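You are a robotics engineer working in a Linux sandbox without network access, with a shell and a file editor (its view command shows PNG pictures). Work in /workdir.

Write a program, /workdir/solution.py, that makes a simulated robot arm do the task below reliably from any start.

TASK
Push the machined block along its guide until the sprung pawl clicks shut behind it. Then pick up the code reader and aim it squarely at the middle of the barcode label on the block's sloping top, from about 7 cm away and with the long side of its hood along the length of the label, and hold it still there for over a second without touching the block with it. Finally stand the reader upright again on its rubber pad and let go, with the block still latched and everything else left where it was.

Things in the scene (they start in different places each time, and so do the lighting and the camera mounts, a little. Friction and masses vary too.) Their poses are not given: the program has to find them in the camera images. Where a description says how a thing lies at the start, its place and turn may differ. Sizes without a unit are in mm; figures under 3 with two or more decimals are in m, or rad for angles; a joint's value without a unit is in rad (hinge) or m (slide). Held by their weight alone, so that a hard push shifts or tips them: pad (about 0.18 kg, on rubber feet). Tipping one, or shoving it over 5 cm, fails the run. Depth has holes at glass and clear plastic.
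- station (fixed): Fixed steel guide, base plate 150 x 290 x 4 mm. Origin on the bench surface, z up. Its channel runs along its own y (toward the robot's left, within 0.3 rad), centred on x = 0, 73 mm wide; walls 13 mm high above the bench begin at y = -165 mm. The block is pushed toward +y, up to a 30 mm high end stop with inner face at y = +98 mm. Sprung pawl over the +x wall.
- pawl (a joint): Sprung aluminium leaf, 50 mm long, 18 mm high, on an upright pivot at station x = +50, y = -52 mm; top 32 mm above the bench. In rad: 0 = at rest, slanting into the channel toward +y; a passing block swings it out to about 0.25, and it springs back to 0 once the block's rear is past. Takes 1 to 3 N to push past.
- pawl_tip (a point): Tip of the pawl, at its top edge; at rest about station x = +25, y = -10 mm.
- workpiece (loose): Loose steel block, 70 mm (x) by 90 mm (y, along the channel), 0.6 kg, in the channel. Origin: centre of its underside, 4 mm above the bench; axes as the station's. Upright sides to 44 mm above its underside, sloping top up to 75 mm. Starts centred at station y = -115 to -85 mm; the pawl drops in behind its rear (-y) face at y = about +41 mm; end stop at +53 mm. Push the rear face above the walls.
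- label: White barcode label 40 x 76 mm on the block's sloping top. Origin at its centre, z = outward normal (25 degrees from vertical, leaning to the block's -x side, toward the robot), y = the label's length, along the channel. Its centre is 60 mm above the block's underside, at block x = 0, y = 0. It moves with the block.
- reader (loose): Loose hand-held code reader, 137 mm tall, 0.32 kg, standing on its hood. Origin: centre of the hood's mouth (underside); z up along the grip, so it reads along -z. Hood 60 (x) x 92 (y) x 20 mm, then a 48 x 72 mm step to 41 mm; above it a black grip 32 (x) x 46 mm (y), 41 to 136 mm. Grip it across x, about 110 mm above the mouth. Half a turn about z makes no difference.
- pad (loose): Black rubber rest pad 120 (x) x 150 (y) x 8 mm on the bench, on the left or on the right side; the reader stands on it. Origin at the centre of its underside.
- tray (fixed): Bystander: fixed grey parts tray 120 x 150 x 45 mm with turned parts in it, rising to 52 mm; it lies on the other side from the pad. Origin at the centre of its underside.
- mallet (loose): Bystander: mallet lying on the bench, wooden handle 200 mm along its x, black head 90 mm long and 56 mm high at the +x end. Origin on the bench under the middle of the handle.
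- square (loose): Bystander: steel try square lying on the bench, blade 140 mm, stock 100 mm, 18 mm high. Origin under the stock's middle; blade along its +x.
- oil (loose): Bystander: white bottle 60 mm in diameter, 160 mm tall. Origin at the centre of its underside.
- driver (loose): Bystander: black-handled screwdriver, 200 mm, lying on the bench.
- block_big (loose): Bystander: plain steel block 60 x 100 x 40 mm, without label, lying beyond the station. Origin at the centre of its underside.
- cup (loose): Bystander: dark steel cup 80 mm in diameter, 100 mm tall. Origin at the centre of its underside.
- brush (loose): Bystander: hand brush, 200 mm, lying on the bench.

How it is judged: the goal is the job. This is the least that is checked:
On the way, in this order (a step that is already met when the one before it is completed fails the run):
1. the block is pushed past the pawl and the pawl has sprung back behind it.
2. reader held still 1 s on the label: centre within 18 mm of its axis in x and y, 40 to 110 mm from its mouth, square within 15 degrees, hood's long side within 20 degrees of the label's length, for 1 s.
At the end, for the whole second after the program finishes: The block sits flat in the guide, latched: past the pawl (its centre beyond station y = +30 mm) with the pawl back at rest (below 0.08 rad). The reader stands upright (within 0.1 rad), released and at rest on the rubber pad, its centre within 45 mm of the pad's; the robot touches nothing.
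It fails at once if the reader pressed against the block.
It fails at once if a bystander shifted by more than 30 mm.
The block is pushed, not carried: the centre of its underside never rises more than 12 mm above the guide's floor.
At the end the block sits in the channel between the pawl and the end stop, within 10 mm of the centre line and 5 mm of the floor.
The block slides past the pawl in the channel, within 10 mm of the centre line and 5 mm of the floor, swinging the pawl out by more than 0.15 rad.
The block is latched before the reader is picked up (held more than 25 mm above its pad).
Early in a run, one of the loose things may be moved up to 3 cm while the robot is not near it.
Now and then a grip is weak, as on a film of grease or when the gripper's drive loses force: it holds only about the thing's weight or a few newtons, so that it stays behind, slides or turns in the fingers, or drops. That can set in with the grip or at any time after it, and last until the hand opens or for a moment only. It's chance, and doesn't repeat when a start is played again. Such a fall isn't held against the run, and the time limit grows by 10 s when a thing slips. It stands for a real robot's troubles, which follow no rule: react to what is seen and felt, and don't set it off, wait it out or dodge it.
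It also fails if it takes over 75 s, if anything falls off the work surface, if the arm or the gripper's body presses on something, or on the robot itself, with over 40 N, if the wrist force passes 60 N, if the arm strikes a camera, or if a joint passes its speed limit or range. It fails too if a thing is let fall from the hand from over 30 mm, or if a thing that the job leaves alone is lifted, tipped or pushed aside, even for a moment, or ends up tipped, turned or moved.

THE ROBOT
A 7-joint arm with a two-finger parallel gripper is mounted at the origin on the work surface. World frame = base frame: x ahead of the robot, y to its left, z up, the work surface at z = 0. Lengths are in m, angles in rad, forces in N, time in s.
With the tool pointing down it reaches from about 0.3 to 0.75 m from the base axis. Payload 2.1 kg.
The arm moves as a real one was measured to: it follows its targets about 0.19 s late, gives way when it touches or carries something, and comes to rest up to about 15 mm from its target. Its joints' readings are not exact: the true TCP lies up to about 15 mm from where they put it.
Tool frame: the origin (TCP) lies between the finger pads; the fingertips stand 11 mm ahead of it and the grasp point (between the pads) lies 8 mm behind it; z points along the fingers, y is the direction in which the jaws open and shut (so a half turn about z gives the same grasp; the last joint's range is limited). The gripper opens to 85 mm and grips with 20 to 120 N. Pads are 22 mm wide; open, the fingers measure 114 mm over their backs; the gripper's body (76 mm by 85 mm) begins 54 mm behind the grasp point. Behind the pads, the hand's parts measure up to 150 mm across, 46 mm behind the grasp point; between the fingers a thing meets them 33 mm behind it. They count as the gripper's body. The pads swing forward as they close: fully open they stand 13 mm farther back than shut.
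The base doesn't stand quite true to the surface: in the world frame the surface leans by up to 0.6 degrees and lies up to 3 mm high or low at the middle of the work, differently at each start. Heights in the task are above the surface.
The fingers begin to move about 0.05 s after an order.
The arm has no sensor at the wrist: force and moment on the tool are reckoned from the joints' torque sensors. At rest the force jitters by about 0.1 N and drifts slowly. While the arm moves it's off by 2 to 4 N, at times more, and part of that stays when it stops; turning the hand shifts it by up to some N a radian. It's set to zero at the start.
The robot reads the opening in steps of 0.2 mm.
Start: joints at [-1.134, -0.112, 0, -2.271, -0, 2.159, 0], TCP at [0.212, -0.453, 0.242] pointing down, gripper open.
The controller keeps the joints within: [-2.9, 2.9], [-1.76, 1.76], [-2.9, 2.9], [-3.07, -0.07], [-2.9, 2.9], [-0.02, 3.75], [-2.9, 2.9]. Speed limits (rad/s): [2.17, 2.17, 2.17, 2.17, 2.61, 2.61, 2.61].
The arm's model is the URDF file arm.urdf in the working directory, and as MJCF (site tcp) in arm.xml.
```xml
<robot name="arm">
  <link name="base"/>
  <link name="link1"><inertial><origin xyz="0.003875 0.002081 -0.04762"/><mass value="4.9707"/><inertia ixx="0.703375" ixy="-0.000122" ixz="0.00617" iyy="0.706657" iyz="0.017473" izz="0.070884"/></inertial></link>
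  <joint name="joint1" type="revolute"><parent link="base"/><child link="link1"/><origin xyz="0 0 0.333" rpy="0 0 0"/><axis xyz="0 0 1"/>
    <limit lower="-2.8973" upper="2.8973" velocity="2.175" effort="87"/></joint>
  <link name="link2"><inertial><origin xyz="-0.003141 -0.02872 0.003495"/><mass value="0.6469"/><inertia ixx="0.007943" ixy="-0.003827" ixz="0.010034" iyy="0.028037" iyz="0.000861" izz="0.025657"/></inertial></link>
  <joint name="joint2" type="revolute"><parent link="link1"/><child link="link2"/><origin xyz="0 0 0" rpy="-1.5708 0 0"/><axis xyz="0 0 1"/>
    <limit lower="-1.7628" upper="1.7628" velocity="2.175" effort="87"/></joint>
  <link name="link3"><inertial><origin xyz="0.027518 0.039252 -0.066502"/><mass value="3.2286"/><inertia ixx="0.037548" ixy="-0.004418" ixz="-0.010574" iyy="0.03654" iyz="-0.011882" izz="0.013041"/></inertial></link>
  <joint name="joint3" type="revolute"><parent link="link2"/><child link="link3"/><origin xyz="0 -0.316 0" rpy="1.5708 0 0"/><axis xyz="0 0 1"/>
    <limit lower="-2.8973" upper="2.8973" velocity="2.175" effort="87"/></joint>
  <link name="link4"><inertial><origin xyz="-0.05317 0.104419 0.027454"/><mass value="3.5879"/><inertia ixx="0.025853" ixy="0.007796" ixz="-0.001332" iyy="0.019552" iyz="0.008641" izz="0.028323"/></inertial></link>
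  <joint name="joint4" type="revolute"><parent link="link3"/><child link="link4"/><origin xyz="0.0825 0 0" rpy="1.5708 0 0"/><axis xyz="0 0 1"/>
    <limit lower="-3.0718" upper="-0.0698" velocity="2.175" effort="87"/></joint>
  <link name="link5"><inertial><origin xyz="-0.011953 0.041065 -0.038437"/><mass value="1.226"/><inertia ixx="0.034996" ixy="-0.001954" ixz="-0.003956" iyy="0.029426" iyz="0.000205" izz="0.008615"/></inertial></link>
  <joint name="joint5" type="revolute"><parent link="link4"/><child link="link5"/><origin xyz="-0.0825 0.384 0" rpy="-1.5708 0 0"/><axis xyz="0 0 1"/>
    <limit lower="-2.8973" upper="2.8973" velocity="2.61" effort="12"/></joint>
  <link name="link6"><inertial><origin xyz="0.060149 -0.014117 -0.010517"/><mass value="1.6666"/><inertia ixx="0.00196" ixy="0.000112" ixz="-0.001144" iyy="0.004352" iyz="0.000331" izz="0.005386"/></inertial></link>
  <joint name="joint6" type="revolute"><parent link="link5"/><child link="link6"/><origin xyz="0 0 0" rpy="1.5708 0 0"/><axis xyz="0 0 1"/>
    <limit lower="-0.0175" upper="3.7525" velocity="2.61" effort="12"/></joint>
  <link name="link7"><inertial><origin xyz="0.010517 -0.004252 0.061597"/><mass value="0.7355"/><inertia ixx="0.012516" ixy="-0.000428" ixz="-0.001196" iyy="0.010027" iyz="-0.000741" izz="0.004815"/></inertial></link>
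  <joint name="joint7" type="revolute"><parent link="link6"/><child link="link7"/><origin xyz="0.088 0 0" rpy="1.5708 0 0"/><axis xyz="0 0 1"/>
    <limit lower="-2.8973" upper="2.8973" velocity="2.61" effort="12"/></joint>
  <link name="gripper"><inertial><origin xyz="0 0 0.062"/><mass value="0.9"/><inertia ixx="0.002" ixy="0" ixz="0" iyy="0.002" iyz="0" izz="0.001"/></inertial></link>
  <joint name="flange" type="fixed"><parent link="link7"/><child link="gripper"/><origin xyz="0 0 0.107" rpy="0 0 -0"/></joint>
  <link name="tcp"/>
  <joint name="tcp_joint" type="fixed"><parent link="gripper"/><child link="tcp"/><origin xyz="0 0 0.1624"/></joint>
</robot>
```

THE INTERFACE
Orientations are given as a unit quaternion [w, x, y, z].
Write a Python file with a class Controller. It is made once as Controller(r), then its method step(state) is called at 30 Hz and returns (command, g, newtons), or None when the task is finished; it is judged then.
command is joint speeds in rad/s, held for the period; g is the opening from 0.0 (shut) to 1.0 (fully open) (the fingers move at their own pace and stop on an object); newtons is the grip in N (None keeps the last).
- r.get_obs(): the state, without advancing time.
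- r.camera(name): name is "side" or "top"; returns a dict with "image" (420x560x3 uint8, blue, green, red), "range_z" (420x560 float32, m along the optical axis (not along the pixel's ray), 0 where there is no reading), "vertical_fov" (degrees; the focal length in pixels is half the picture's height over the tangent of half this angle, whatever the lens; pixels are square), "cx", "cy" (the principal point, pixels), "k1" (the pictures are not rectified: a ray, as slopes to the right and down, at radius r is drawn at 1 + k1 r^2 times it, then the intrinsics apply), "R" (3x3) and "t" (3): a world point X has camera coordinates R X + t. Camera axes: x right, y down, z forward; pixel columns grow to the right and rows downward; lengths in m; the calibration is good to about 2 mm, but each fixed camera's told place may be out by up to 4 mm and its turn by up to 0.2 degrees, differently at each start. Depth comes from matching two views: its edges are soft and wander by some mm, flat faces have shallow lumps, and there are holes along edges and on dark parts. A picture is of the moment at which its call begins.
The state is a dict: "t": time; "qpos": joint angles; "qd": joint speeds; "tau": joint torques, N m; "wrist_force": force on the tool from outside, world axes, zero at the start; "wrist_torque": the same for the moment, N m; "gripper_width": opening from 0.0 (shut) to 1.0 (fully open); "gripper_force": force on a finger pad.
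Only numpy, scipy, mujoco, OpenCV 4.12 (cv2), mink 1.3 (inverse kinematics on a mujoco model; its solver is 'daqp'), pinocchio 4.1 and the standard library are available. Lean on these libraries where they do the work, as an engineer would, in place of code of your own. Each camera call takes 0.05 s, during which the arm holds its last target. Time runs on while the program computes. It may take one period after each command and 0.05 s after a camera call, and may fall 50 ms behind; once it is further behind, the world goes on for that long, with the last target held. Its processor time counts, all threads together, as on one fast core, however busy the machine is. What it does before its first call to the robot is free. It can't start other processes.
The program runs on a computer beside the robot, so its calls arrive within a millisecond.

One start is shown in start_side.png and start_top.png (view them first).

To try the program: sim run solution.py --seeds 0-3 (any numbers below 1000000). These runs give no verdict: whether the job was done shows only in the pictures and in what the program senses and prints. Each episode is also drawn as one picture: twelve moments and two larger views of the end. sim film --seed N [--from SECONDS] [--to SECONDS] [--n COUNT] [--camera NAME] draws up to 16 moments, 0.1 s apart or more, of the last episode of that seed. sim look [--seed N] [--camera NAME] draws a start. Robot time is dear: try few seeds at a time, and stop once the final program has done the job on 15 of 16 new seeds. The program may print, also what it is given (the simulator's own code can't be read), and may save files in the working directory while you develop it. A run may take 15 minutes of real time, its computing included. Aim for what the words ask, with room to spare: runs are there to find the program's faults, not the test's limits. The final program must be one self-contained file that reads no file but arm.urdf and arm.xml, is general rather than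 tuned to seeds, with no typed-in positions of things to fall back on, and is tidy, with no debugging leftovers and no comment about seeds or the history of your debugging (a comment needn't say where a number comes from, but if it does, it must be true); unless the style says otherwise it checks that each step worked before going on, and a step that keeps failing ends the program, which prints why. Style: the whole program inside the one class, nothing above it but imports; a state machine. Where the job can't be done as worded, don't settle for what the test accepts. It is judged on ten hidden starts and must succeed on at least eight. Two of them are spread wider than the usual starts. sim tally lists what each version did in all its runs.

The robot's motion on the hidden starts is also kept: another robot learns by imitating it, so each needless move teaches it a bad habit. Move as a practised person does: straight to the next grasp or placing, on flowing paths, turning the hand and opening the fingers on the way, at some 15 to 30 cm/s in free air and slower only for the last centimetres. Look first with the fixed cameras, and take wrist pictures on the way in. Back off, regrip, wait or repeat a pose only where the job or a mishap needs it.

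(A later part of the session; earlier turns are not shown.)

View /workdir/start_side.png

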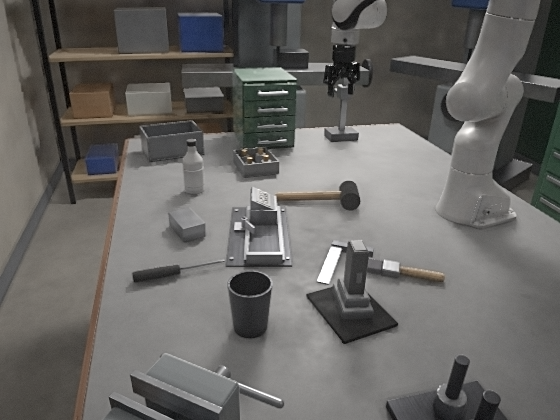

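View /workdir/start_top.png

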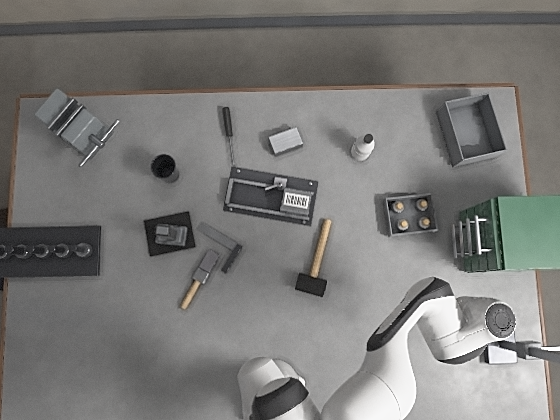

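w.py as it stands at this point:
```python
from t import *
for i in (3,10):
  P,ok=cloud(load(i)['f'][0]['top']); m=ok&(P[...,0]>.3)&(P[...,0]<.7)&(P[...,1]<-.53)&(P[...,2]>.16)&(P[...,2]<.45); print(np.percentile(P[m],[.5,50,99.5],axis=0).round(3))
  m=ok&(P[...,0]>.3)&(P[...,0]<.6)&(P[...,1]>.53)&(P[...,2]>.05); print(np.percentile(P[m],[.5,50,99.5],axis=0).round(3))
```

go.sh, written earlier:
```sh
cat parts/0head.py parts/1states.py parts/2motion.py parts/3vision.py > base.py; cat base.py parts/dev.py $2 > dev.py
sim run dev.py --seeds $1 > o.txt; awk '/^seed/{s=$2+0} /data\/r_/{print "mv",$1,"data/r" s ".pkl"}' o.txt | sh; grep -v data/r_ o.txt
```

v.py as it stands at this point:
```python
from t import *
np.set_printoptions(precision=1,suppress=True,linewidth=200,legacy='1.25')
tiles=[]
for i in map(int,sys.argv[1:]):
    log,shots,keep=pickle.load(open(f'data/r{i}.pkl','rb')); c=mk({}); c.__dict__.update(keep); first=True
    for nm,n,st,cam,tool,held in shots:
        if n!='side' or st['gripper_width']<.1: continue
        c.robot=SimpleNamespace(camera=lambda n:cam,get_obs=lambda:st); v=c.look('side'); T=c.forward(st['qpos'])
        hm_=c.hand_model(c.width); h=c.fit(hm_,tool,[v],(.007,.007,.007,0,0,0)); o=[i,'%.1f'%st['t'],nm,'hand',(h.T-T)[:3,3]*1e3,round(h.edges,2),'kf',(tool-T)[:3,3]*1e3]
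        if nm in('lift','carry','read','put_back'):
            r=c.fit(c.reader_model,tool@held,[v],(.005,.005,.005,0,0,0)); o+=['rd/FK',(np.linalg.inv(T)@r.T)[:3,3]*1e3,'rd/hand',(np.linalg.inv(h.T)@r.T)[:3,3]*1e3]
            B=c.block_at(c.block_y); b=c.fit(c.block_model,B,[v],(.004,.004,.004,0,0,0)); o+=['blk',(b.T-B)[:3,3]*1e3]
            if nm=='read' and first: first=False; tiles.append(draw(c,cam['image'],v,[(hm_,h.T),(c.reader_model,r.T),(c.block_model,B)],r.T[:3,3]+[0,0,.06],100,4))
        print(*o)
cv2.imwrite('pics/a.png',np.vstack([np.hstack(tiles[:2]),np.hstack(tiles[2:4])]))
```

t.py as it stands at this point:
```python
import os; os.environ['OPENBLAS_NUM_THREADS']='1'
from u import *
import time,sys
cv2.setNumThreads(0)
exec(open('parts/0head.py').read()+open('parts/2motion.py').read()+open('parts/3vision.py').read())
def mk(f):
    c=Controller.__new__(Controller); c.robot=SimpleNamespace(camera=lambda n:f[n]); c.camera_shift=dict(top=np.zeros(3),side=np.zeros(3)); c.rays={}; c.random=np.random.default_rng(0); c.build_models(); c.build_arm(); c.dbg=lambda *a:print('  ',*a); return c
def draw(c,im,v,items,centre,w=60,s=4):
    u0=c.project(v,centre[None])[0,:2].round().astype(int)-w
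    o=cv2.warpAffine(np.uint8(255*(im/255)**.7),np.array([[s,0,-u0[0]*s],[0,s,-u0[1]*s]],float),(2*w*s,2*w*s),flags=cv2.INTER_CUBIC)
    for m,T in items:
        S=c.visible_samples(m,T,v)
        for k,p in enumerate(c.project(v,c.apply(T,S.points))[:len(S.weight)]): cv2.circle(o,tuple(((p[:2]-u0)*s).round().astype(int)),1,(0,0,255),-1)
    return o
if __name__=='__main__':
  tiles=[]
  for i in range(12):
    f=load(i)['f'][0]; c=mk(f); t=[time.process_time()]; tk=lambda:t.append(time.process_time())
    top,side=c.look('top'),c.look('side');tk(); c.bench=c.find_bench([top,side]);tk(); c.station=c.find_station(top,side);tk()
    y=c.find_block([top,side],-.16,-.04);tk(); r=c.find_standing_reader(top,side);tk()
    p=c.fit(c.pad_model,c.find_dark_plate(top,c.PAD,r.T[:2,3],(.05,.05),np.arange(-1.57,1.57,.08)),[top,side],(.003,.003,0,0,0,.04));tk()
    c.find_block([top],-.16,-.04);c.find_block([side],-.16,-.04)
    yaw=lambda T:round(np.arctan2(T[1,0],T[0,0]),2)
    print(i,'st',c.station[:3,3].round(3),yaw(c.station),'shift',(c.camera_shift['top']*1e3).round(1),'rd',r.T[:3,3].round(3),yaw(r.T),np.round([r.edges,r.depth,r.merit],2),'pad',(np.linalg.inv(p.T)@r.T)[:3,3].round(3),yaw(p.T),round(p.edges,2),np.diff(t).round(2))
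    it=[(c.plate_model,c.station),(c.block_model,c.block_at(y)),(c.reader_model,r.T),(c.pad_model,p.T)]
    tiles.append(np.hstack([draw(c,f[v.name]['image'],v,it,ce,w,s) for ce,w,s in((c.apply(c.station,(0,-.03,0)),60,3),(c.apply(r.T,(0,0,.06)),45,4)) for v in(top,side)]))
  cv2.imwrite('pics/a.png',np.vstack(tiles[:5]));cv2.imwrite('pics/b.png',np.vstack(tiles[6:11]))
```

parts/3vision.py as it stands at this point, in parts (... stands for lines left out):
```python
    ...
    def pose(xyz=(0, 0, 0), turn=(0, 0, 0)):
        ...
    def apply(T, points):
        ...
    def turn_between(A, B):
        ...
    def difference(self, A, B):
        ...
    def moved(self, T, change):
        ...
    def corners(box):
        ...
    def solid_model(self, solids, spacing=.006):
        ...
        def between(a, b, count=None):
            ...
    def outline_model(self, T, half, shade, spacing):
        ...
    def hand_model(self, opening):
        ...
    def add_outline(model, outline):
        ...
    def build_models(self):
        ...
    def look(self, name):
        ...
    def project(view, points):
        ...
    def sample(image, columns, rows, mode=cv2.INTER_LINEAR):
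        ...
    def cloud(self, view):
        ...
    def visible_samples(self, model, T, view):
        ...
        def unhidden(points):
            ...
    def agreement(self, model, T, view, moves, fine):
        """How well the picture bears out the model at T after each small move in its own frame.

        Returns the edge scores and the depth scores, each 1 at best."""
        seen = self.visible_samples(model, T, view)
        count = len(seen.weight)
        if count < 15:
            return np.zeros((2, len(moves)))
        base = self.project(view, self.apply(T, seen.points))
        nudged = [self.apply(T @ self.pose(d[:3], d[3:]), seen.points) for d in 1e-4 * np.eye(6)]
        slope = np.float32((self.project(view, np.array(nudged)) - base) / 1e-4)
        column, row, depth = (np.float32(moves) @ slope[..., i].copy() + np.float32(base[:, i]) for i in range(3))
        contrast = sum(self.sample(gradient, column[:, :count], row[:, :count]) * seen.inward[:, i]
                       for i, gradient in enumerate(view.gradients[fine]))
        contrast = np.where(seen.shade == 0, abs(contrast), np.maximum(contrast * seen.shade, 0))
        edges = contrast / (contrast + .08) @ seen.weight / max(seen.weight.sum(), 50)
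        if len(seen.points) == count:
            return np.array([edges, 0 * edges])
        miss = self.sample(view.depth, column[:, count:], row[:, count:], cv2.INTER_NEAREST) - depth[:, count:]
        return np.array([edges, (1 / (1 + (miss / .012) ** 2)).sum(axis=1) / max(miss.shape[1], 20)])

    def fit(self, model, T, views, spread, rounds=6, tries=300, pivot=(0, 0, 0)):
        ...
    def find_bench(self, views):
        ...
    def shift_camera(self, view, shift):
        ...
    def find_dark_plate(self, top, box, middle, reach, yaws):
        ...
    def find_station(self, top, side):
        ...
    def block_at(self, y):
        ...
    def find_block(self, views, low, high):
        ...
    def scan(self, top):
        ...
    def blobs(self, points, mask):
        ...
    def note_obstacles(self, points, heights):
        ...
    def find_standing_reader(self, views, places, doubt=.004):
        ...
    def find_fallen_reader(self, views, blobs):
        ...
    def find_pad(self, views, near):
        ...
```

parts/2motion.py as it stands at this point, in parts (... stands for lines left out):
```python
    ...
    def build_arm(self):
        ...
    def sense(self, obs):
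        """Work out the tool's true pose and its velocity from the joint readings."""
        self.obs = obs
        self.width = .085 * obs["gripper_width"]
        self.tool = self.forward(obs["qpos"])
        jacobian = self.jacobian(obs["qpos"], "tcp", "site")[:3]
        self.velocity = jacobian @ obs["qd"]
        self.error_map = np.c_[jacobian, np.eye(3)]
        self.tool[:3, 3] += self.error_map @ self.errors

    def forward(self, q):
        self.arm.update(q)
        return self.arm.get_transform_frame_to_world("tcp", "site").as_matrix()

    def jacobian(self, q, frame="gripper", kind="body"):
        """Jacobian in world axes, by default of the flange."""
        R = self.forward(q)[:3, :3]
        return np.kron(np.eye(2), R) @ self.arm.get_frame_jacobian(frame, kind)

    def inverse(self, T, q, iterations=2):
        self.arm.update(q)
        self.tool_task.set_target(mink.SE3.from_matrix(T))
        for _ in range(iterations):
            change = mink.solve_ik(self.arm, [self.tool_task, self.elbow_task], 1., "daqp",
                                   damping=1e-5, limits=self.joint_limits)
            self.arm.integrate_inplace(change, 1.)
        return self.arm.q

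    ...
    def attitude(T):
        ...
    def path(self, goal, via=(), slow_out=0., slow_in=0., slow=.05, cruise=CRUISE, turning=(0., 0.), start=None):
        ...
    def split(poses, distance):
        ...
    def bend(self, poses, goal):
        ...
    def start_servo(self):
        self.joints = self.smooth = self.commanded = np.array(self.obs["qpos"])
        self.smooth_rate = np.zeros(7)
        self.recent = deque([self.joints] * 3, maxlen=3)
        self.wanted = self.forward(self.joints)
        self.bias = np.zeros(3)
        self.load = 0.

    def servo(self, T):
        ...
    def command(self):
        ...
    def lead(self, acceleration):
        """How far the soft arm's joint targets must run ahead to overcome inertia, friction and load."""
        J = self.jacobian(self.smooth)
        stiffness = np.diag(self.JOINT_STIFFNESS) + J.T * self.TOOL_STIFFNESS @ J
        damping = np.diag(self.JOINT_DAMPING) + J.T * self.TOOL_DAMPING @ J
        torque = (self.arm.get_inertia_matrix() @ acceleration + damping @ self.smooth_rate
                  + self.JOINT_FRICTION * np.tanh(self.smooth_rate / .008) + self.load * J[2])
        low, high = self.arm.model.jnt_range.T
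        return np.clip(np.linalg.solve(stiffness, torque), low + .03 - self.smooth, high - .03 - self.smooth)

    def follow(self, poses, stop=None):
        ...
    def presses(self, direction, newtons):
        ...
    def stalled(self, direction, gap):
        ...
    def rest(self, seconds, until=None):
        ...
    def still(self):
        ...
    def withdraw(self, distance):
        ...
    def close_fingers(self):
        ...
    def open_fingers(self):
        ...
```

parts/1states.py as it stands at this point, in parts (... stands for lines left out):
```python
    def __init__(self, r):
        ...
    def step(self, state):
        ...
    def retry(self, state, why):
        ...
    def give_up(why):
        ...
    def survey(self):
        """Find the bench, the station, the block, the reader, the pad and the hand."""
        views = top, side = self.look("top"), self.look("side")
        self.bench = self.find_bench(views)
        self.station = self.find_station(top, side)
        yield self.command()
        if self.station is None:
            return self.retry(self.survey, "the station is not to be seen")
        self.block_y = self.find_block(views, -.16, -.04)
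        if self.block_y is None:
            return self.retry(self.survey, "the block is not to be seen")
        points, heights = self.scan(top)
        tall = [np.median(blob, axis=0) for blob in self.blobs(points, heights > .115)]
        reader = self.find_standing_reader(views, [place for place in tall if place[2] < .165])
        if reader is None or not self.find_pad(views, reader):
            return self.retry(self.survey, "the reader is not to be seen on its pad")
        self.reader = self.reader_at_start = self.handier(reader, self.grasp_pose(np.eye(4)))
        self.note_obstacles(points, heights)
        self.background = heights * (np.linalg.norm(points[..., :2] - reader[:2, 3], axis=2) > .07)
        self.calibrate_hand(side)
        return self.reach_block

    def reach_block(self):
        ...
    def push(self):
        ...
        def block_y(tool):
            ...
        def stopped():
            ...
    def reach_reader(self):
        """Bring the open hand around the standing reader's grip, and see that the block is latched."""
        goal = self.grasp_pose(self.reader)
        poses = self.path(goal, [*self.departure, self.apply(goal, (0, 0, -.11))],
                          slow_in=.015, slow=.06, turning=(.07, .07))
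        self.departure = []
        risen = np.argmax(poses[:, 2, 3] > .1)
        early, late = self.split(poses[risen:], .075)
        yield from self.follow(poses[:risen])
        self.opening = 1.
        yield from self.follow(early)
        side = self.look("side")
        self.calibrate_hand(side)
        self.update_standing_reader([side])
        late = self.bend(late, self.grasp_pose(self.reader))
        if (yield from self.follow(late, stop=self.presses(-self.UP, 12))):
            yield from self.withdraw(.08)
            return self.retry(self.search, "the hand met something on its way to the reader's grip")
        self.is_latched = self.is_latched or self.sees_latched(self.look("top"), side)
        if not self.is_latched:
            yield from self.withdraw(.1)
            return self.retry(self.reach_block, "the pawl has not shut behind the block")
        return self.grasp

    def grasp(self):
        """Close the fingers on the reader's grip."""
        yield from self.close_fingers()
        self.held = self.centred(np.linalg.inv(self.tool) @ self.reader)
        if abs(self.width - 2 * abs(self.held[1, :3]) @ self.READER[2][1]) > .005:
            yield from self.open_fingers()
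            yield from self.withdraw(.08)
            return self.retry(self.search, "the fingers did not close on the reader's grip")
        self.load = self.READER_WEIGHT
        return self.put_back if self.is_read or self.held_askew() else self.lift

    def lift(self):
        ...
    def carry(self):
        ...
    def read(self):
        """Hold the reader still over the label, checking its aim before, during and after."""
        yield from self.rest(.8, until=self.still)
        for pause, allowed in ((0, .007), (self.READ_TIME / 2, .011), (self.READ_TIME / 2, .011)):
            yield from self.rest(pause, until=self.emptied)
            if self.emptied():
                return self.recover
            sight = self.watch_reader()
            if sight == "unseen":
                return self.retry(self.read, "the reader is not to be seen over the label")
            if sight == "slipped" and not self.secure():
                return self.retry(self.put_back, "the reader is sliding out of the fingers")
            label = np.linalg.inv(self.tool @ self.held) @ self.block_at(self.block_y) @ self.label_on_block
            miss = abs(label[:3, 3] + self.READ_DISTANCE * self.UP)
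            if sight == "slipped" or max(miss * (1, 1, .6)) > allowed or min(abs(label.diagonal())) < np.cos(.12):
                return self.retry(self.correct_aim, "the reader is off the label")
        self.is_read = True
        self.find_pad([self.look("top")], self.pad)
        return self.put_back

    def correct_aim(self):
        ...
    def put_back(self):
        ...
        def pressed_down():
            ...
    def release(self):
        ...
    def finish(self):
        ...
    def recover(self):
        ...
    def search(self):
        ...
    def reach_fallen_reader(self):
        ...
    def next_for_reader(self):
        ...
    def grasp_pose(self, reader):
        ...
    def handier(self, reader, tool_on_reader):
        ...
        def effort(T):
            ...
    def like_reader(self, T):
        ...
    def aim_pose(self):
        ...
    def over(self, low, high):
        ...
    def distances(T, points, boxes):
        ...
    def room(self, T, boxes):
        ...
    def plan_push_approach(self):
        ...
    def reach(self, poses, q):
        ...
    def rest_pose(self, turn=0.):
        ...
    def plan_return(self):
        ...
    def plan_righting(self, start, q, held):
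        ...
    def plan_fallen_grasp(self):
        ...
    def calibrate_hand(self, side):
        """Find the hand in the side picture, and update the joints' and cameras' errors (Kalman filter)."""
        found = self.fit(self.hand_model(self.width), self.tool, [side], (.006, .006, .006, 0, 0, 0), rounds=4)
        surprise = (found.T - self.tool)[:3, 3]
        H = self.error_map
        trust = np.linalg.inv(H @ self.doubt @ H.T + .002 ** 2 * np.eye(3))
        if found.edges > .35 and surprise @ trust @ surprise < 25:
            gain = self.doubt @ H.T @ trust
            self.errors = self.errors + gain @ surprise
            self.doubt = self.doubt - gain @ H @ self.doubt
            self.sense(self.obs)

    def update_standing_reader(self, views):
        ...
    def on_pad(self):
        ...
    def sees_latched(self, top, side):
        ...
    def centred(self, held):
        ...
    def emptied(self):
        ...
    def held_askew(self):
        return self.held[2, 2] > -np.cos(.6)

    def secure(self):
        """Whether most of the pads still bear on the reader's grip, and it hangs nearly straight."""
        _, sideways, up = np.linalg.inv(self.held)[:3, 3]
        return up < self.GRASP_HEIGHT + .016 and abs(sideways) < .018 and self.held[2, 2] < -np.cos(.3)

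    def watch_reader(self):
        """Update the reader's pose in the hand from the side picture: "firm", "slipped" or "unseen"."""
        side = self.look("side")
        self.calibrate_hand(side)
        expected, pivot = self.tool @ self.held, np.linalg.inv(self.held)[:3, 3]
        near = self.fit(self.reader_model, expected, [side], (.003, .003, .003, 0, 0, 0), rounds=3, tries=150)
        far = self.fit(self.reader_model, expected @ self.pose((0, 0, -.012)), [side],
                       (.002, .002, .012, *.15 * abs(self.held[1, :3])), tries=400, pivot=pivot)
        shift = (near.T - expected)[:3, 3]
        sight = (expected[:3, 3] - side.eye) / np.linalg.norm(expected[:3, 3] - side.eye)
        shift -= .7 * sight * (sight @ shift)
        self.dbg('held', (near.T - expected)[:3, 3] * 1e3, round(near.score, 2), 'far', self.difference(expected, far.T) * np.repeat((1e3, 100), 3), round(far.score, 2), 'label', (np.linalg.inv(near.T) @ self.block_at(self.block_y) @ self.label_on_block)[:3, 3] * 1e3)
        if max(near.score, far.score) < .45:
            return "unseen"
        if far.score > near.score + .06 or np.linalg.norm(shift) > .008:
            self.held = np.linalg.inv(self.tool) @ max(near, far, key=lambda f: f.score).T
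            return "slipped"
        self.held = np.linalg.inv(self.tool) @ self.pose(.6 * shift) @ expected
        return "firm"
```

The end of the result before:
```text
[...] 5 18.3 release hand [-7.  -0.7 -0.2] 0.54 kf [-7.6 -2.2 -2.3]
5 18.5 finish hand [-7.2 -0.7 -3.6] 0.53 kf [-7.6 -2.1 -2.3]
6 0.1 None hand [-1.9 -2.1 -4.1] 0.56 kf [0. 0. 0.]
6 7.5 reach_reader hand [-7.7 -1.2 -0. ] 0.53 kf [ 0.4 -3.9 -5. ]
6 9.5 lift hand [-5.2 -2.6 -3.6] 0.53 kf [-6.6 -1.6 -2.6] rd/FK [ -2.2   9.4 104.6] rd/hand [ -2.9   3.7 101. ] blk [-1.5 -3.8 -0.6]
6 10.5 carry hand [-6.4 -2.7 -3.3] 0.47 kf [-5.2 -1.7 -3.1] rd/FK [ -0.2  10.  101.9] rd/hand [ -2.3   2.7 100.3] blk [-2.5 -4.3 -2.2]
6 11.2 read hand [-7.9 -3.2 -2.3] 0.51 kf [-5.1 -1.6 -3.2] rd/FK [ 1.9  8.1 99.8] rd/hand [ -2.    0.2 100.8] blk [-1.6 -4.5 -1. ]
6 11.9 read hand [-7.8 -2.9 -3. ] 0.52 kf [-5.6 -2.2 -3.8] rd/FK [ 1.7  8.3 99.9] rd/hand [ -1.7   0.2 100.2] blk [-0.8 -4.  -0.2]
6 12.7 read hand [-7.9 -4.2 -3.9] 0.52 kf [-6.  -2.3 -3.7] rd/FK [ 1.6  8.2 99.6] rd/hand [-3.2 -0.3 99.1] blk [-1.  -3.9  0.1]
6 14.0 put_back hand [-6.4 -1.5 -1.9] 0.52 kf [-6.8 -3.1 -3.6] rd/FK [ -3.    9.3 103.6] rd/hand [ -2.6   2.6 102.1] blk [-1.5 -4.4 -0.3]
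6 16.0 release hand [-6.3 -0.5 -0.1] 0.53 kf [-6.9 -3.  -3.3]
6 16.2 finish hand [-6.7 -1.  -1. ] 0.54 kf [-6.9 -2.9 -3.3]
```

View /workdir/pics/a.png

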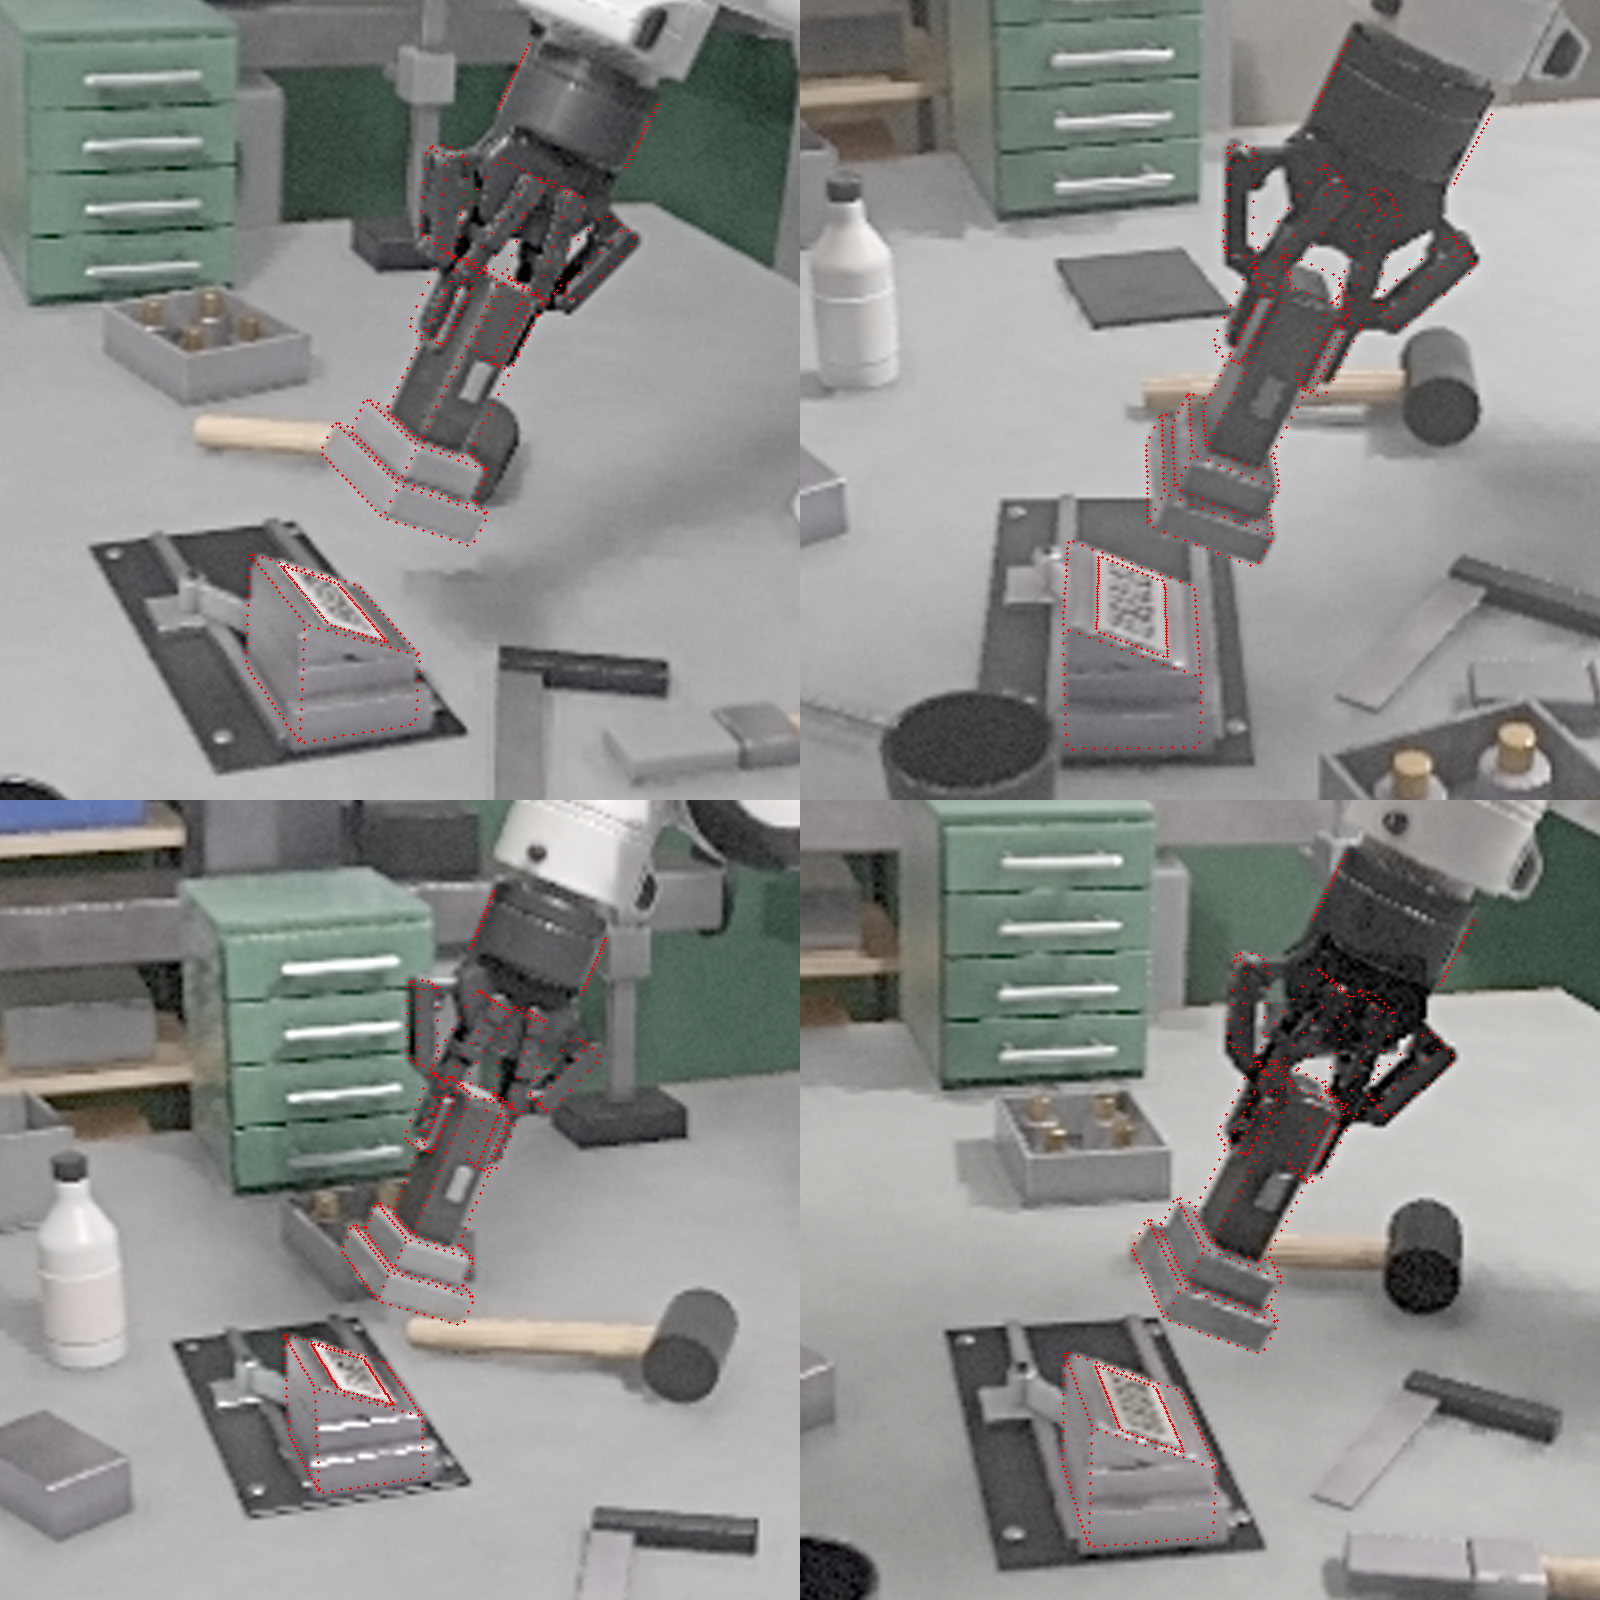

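```bash
cd /workdir; cat > w.py <<'E'
from t import *
tiles=[]
for i in map(int,sys.argv[1:]):
    log,shots,keep=pickle.load(open(f'data/r{i}.pkl','rb')); c=mk({}); c.__dict__.update(keep)
    for nm,n,st,cam,tool,held in shots:
        if n=='top' and nm=='read':
            c.robot=SimpleNamespace(camera=lambda n:cam,get_obs=lambda:st); v=c.look('top')
            tiles.append(draw(c,cam['image'],v,[(c.reader_model,tool@held)],(tool@held)[:3,3],50,6))
cv2.imwrite('pics/a.png',np.vstack([np.hstack(tiles[:3]),np.hstack(tiles[3:6])]))
E
python - <<'E'
s=open('parts/3vision.py').read()
s=s.replace("cv2.INTER_NEAREST) - depth[:, count:]\n","cv2.INTER_NEAREST) - depth[:, count:]\n        miss -= .003  # Soft depth makes small convex things seem further away.\n")
open('parts/3vision.py','w').write(s)
s=open('parts/2motion.py').read()
s=s.replace('''        J = self.jacobian(self.smooth)
''','''        lifting = self.jacobian(self.smooth, self.load_point)[2]
        J = self.jacobian(self.smooth, self.FLANGE)
''').replace("self.load * J[2]","self.load * lifting").replace("        self.load = 0.\n","        self.load, self.load_point = 0., np.zeros(3)\n")
a=s.index('    def jacobian');b=s.index('    def inverse')
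s=s[:a]+'''    def jacobian(self, q, point=(0, 0, 0)):
        """Jacobian, in world axes, of a point given in the tool frame."""
        J, point = np.zeros((6, 7)), self.apply(self.forward(q), point)
        mujoco.mj_jac(self.arm.model, self.arm.data, J[:3], J[3:], point, self.arm.model.body("gripper").id)
        return J

'''+s[b:]
s=s.replace('self.jacobian(obs["qpos"], "tcp", "site")','self.jacobian(obs["qpos"])')
open('parts/2motion.py','w').write(s)
s=open('parts/1states.py').read()
s=s.replace("self.load = self.READER_WEIGHT","self.load, self.load_point = self.READER_WEIGHT, self.apply(self.held, (0, 0, .055))")
s=s.replace("        H = self.error_map\n","        H = self.error_map\n        self.doubt[7:, 7:] += .0015 ** 2 * np.eye(3)\n")
s=s.replace("        shift -= .7 * sight * (sight @ shift)\n","        shift -= sight * np.clip(sight @ shift, -.012, .012)  # This much may be lumps in the depth.\n").replace("self.pose(.6 * shift)","self.pose(.85 * shift)")
s=s.replace("def watch_reader(self):","def watch_reader(self, moving=True):").replace('''        self.calibrate_hand(side)
        expected, pivot''','''        if moving:
            self.calibrate_hand(side)
        expected, pivot''').replace("sight = self.watch_reader()","sight = self.watch_reader(moving=False)")
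open('parts/1states.py','w').write(s)
E
sed -i 's/^    TOOL_DAMPING.*/&\n    FLANGE = (0, 0, -.1624)/' parts/0head.py
python w.py 0 1 3 4 5 6; sh go.sh 7-12 | grep -v -e '-> [rpcfsgN][eaurio][^ta]' -e 'reach_' -e hand -e drawn
```

View /workdir/pics/a.png

```text
seed 7: ran (16.8 s, 0.25 s of it while the program computed)
  peaks (forces smoothed over 0.04 s; joint_speed as a share of its limit): {'wrist_N': 15.29, 'joint_speed': 0.36}
  printed:
      8.25 pawl 0.0524 1.83 False
      8.25 -> grasp miss [ 0.8 -3.  -0.5 -0.3  0.3 -0.2] F [-0.6 -1.9 -0.9] w 84.9 by 52.4
      8.87 -> lift miss [ 1.3 -2.7 -1.4 -0.3  0.2 -0.2] F [ 1.1 -1.5 -0.3] w 31.4 by 52.4
      9.40 held [-2.5  0.2  1.3] 0.75 far [-3.1 -0.   0.8  0.5  0.2  0. ] 0.75 label [  18.4 -232.2   37.8]
      9.98 held [-1.3 -1.   0.7] 0.74 far [-1.5  0.1  0.4  2.5  0.6  0.5] 0.75 label [  38.1 -143.6  -69.7]
      10.57 -> read miss [-0.4  2.5 -3.5 -0.3  0.9 -0.4] F [-1.6 -1.9 -3.1] w 31.4 by 52.4
      10.70 held [-1.1 -2.6  0.3] 0.78 far [-1.7 -5.1 -0.3 -3.5  0.2 -1.6] 0.78 label [  2.2   6.2 -67.3]
      11.45 held [-0.9 -2.8 -0.1] 0.77 far [-0.5 -3.7 -0.6 -1.7  0.1 -0.8] 0.77 label [  2.6   5.3 -68.3]
      12.20 held [-0.6 -2.6 -1.2] 0.77 far [-1.2 -5.4 -2.7 -4.3  0.2 -2. ] 0.76 label [  2.6   5.5 -68.2]
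      12.25 -> put_back miss [ 0.4 -1.6 -3.3 -0.3  0.4 -0.3] F [ 1.8 -1.6 -2.6] w 31.4 by 52.4
      13.30 held [-0.5  1.6 -2.3] 0.72 far [-0.9  2.9 -2.   1.7  0.6  0.2] 0.72 label [  38.8 -201.3  -43. ]
      15.45 pawl 0.0524 1.93 False
    Done: the block is latched, the label was read and the reader stands on its pad.
seed 8: ran (16.79 s, 0.31 s of it while the program computed)
  peaks (forces smoothed over 0.04 s; joint_speed as a share of its limit): {'wrist_N': 11.79, 'joint_speed': 0.34}
  printed:
      8.31 pawl 0.05 1.53 False
      8.31 -> grasp miss [ 0.4 -2.2 -1.1 -0.3  0.4 -0.1] F [-0.9  2.2  0.5] w 84.9 by 50.0
      8.93 -> lift miss [ 0.8 -1.9 -1.9 -0.2  0.4 -0.2] F [-0.5  3.2  1.6] w 31.9 by 50.0
      9.46 held [-3.4  0.9 -0.8] 0.79 far [-2.9  1.3 -0.2  0.2  0.  -0. ] 0.8 label [ 166.  -179.6   36.8]
      10.01 held [-1.5  0.4 -0.7] 0.8 far [-1.7  1.8 -1.1  1.7  0.1  0.3] 0.8 label [ 108.7 -127.3  -68.6]
      10.62 -> read miss [-2.8  2.8 -4.1 -0.2  1.  -0.3] F [ 0.6  1.5 -2.9] w 31.9 by 50.0
      10.76 held [-0.2 -1.9 -0.1] 0.81 far [ 0.4 -1.2  0.1  1.   0.1  0.4] 0.82 label [  4.9   4.3 -65.9]
      11.51 held [ 0.1 -2.5 -0.6] 0.82 far [ 0.3 -2.8 -0.4 -1.  -0.1 -0.5] 0.82 label [  4.5   4.2 -65.8]
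      12.26 held [-0.4 -1.7 -0.6] 0.83 far [-0.3 -1.4 -0.7  0.1  0.   0.1] 0.83 label [  4.2   3.8 -66.2]
      12.31 -> put_back miss [-0.8 -1.4 -5.  -0.3  0.7 -0.1] F [ 0.1  1.4 -5.7] w 31.9 by 50.0
      13.29 held [-0.5 -1.1 -2.4] 0.79 far [ 0.2  0.4 -1.2  1.   0.1  0.1] 0.78 label [ 126.6 -143.4  -48.5]
      15.44 pawl 0.049 1.58 False
    Done: the block is latched, the label was read and the reader stands on its pad.
seed 9: ran (17.06 s, 0.28 s of it while the program computed)
  peaks (forces smoothed over 0.04 s; joint_speed as a share of its limit): {'wrist_N': 15.28, 'joint_speed': 0.38}
  printed:
      8.44 pawl 0.052 1.36 False
      8.44 -> grasp miss [ 1.2 -2.8 -0.1 -0.4  0.2  0.1] F [-0.8 -0.5 -2.1] w 84.9 by 52.0
      9.06 -> lift miss [ 1.6 -2.4 -1.3 -0.3  0.1  0.1] F [-1.9 -0.6 -0.1] w 31.2 by 52.0
      9.59 held [-2.4 -3.7 -3.7] 0.74 far [-3.1 -3.2 -3.4  1.7  0.8 -0. ] 0.74 label [  31.5 -286.3   36.6]
      10.28 held [-4.  -4.1 -4.8] 0.76 far [-3.7 -3.8 -4.4 -0.2 -0.  -0. ] 0.76 label [  72.6 -145.5  -81.9]
      10.89 -> read miss [-0.3  1.5 -1.7 -0.3  0.6 -0.2] F [-1.5 -2.2 -4.1] w 31.2 by 52.0
      10.99 held [-2.1 -6.4 -1.9] 0.73 far [-2.5 -8.2 -4.3 -3.2  1.  -1.5] 0.74 label [  0.5   9.9 -65.6]
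      11.74 held [-1.1 -5.2 -4.8] 0.72 far [-3.3 -8.6 -4.8 -4.5  1.4 -2.2] 0.71 label [  1.6   7.4 -64.2]
      12.49 held [-2.6 -6.1 -3.9] 0.72 far [-4.  -9.5 -3.4 -4.3  1.3 -2. ] 0.72 label [  2.4   8.  -64. ]
      12.54 -> put_back miss [ 0.5 -1.4 -2.1 -0.1  0.2 -0.4] F [-2.7 -2.5 -3.3] w 31.2 by 52.0
      13.62 held [-0.5 -5.  -1.8] 0.71 far [-0.4 -3.3 -1.7  1.7  0.5  0.1] 0.72 label [  62.1 -219.2  -50.7]
      15.71 pawl 0.051 1.05 False
    Done: the block is latched, the label was read and the reader stands on its pad.
seed 10: ran (20.16 s, 0.38 s of it while the program computed)
  peaks (forces smoothed over 0.04 s; joint_speed as a share of its limit): {'wrist_N': 15.24, 'joint_speed': 0.41}
  printed:
      8.97 pawl 0.053 0.78 False
      8.97 -> grasp miss [ 0.   1.3 -0.   0.3  0.1 -0. ] F [-0.3 -0.2  1.8] w 84.9 by 53.0
      9.59 -> lift miss [ 0.4  0.8 -1.3  0.2  0.1 -0. ] F [ 0.7  0.8 -0.6] w 31.2 by 53.0
      10.12 held [0.  1.1 1.1] 0.68 far [ 2.1  3.7 -0.3  4.2 -1.5 -0.1] 0.68 label [-120.4  556.8   38.5]
      12.04 held [-3.3 -1.7  2.9] 0.69 far [-4.4 -4.4  4.3 -5.   1.3 -1.8] 0.7 label [-11.6 143.1 -63.3]
      12.66 -> read miss [ 0.4 -5.6 -4.3  0.   0.7 -0.1] F [-0.   2.4 -3.5] w 31.2 by 53.0
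      12.79 held [ 0.7 -3.6 -1.7] 0.71 far [-1.  -6.3 -0.5 -4.5  1.  -2.1] 0.72 label [  2.    3.5 -63.8]
      13.54 held [-0.9 -3.2 -2.3] 0.71 far [-1.8 -6.1 -1.9 -4.3  1.  -2. ] 0.72 label [  2.1   4.6 -63.1]
      14.29 held [-0.6 -3.9  0.4] 0.69 far [-1.8 -7.2 -1.7 -5.1  1.2 -2.3] 0.72 label [  0.7   5.1 -65. ]
      14.34 -> put_back miss [ 0.4 -0.7 -4.4  0.1  0.6 -0.3] F [-0.3  0.2 -2.4] w 31.2 by 53.0
      16.62 held [ 0.3  5.4 -1.8] 0.77 far [-0.2  4.7 -1.9 -0.5  0.2 -0. ] 0.77 label [-103.4  503.2  -36.9]
      18.81 pawl 0.053 0.81 False
    Done: the block is latched, the label was read and the reader stands on its pad.
seed 11: ran (18.76 s, 0.31 s of it while the program computed)
  peaks (forces smoothed over 0.04 s; joint_speed as a share of its limit): {'wrist_N': 10.17, 'joint_speed': 0.58}
  printed:
      8.78 pawl 0.051 1.22 False
      8.78 -> grasp miss [ 0.2 -2.4 -0.4 -0.2  0.4 -0.3] F [-1.8 -0.5  1.1] w 84.9 by 51.0
      9.39 -> lift miss [ 0.6 -2.4 -1.4 -0.1  0.3 -0.3] F [-0.   0.3  2.7] w 31.2 by 51.0
      9.93 held [-2.4  0.2 -1.3] 0.71 far [-1.6  0.7 -0.9  1.1 -0.5  0. ] 0.71 label [ 203.2 -338.5   39.5]
      11.21 held [1.6 0.2 0.7] 0.72 far [ 1.9  1.7  0.3  2.6 -0.   0.8] 0.73 label [  15.8 -135.9  -61. ]
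      11.82 -> read miss [ 0.3  3.8 -1.9 -0.   0.5 -0.4] F [-0.2 -3.4 -2.5] w 31.2 by 51.0
      11.96 held [-1.6  3.1  0.6] 0.77 far [-1.3  6.2  0.3  5.9  1.   2.8] 0.79 label [  2.8  -1.2 -69.3]
      12.71 held [1.5 0.9 1.5] 0.76 far [1.2 4.  1.2 4.2 0.7 2. ] 0.78 label [  1.2  -0.8 -69.1]
      13.46 held [0.9 1.6 0.8] 0.77 far [0.  5.3 0.5 4.3 0.8 2. ] 0.75 label [  0.8  -1.  -68.9]
      13.51 -> put_back miss [-0.2 -0.8 -2.2 -0.2  0.2  0.1] F [-0.1 -0.1 -3.3] w 31.2 by 51.0
      15.26 held [-0.8 -0.2  1.2] 0.74 far [-0.9 -0.4  0.8  0.5 -0.2  0. ] 0.75 label [ 170.  -326.7  -37.9]
      17.41 pawl 0.052 1.21 False
    Done: the block is latched, the label was read and the reader stands on its pad.
seed 12: ran (23.83 s, 0.37 s of it while the program computed)
  peaks (forces smoothed over 0.04 s; joint_speed as a share of its limit): {'wrist_N': 13.68, 'joint_speed': 0.46}
  printed:
      9.07 pawl 0.048 1.26 False
      9.07 -> grasp miss [-0.4  0.8 -0.4  0.2  0.2 -0. ] F [-2.6  2.4  2.2] w 84.9 by 48.0
      9.68 -> lift miss [-0.3  0.7 -1.3  0.2  0.2 -0. ] F [-2.2  1.4  2.3] w 32.1 by 48.0
      10.22 held [-0.7 -6.7  6.5] 0.91 far [-0.9 -5.3  6.7  3.3  0.4  0. ] 0.91 label [ 59.6 469.8  38.9]
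    10.2 s: the grip on the reader is weak; trying again
      10.22 -> put_back miss [  0.   -2.3 -28.    0.2   0.4   0.2] F [-1.8  2.5 -5.8] w 32.1 by 48.0
      13.40 -> grasp miss [-1.2 -1.1 -0.6  0.2  0.3 -0.3] F [-2.5  1.5  0.8] w 84.9 by 48.0
      13.97 -> lift miss [-0.7 -1.2 -1.1  0.1  0.1 -0.2] F [-2.9  1.3  3.6] w 32.4 by 48.0
      14.50 held [0.4 0.1 3.4] 0.89 far [-0.4  2.2  1.9  3.1  0.4  0. ] 0.9 label [ 68.9 464.5  37.8]
      16.05 held [-1.6 -4.  -1. ] 0.9 far [-1.3 -1.6  0.1  4.  -0.4  1.4] 0.89 label [ -7.8 145.6 -57. ]
      16.67 -> read miss [ 1.  -6.  -3.6  0.1  0.5 -0. ] F [-1.   2.  -2.2] w 32.4 by 48.0
      16.80 held [-1.5 -6.6 -1.9] 0.85 far [-3.3 -8.2 -2.9 -3.1  0.6 -1.5] 0.83 label [  3.3   6.6 -65. ]
      17.55 held [-2.5 -5.6 -3.1] 0.85 far [-2.7 -7.2 -3.9 -1.9  0.4 -0.9] 0.85 label [  4.    7.5 -65.4]
      18.30 held [-0.6 -5.3 -3.5] 0.88 far [-1.7 -7.8 -4.  -2.6  0.5 -1.2] 0.88 label [  3.4   6.9 -64.9]
      18.35 -> put_back miss [ 0.3 -0.4 -3.7  0.1  0.3 -0.3] F [-2.5  0.5 -3.4] w 32.4 by 48.0
      20.33 held [ 2.   1.3 -0.8] 0.93 far [ 1.4  4.1 -2.2  4.1  0.3  0.2] 0.94 label [ 46.4 424.3 -35.4]
      22.48 pawl 0.049 1.24 False
    Done: the block is latched, the label was read and the reader stands on its pad.
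6 run
```

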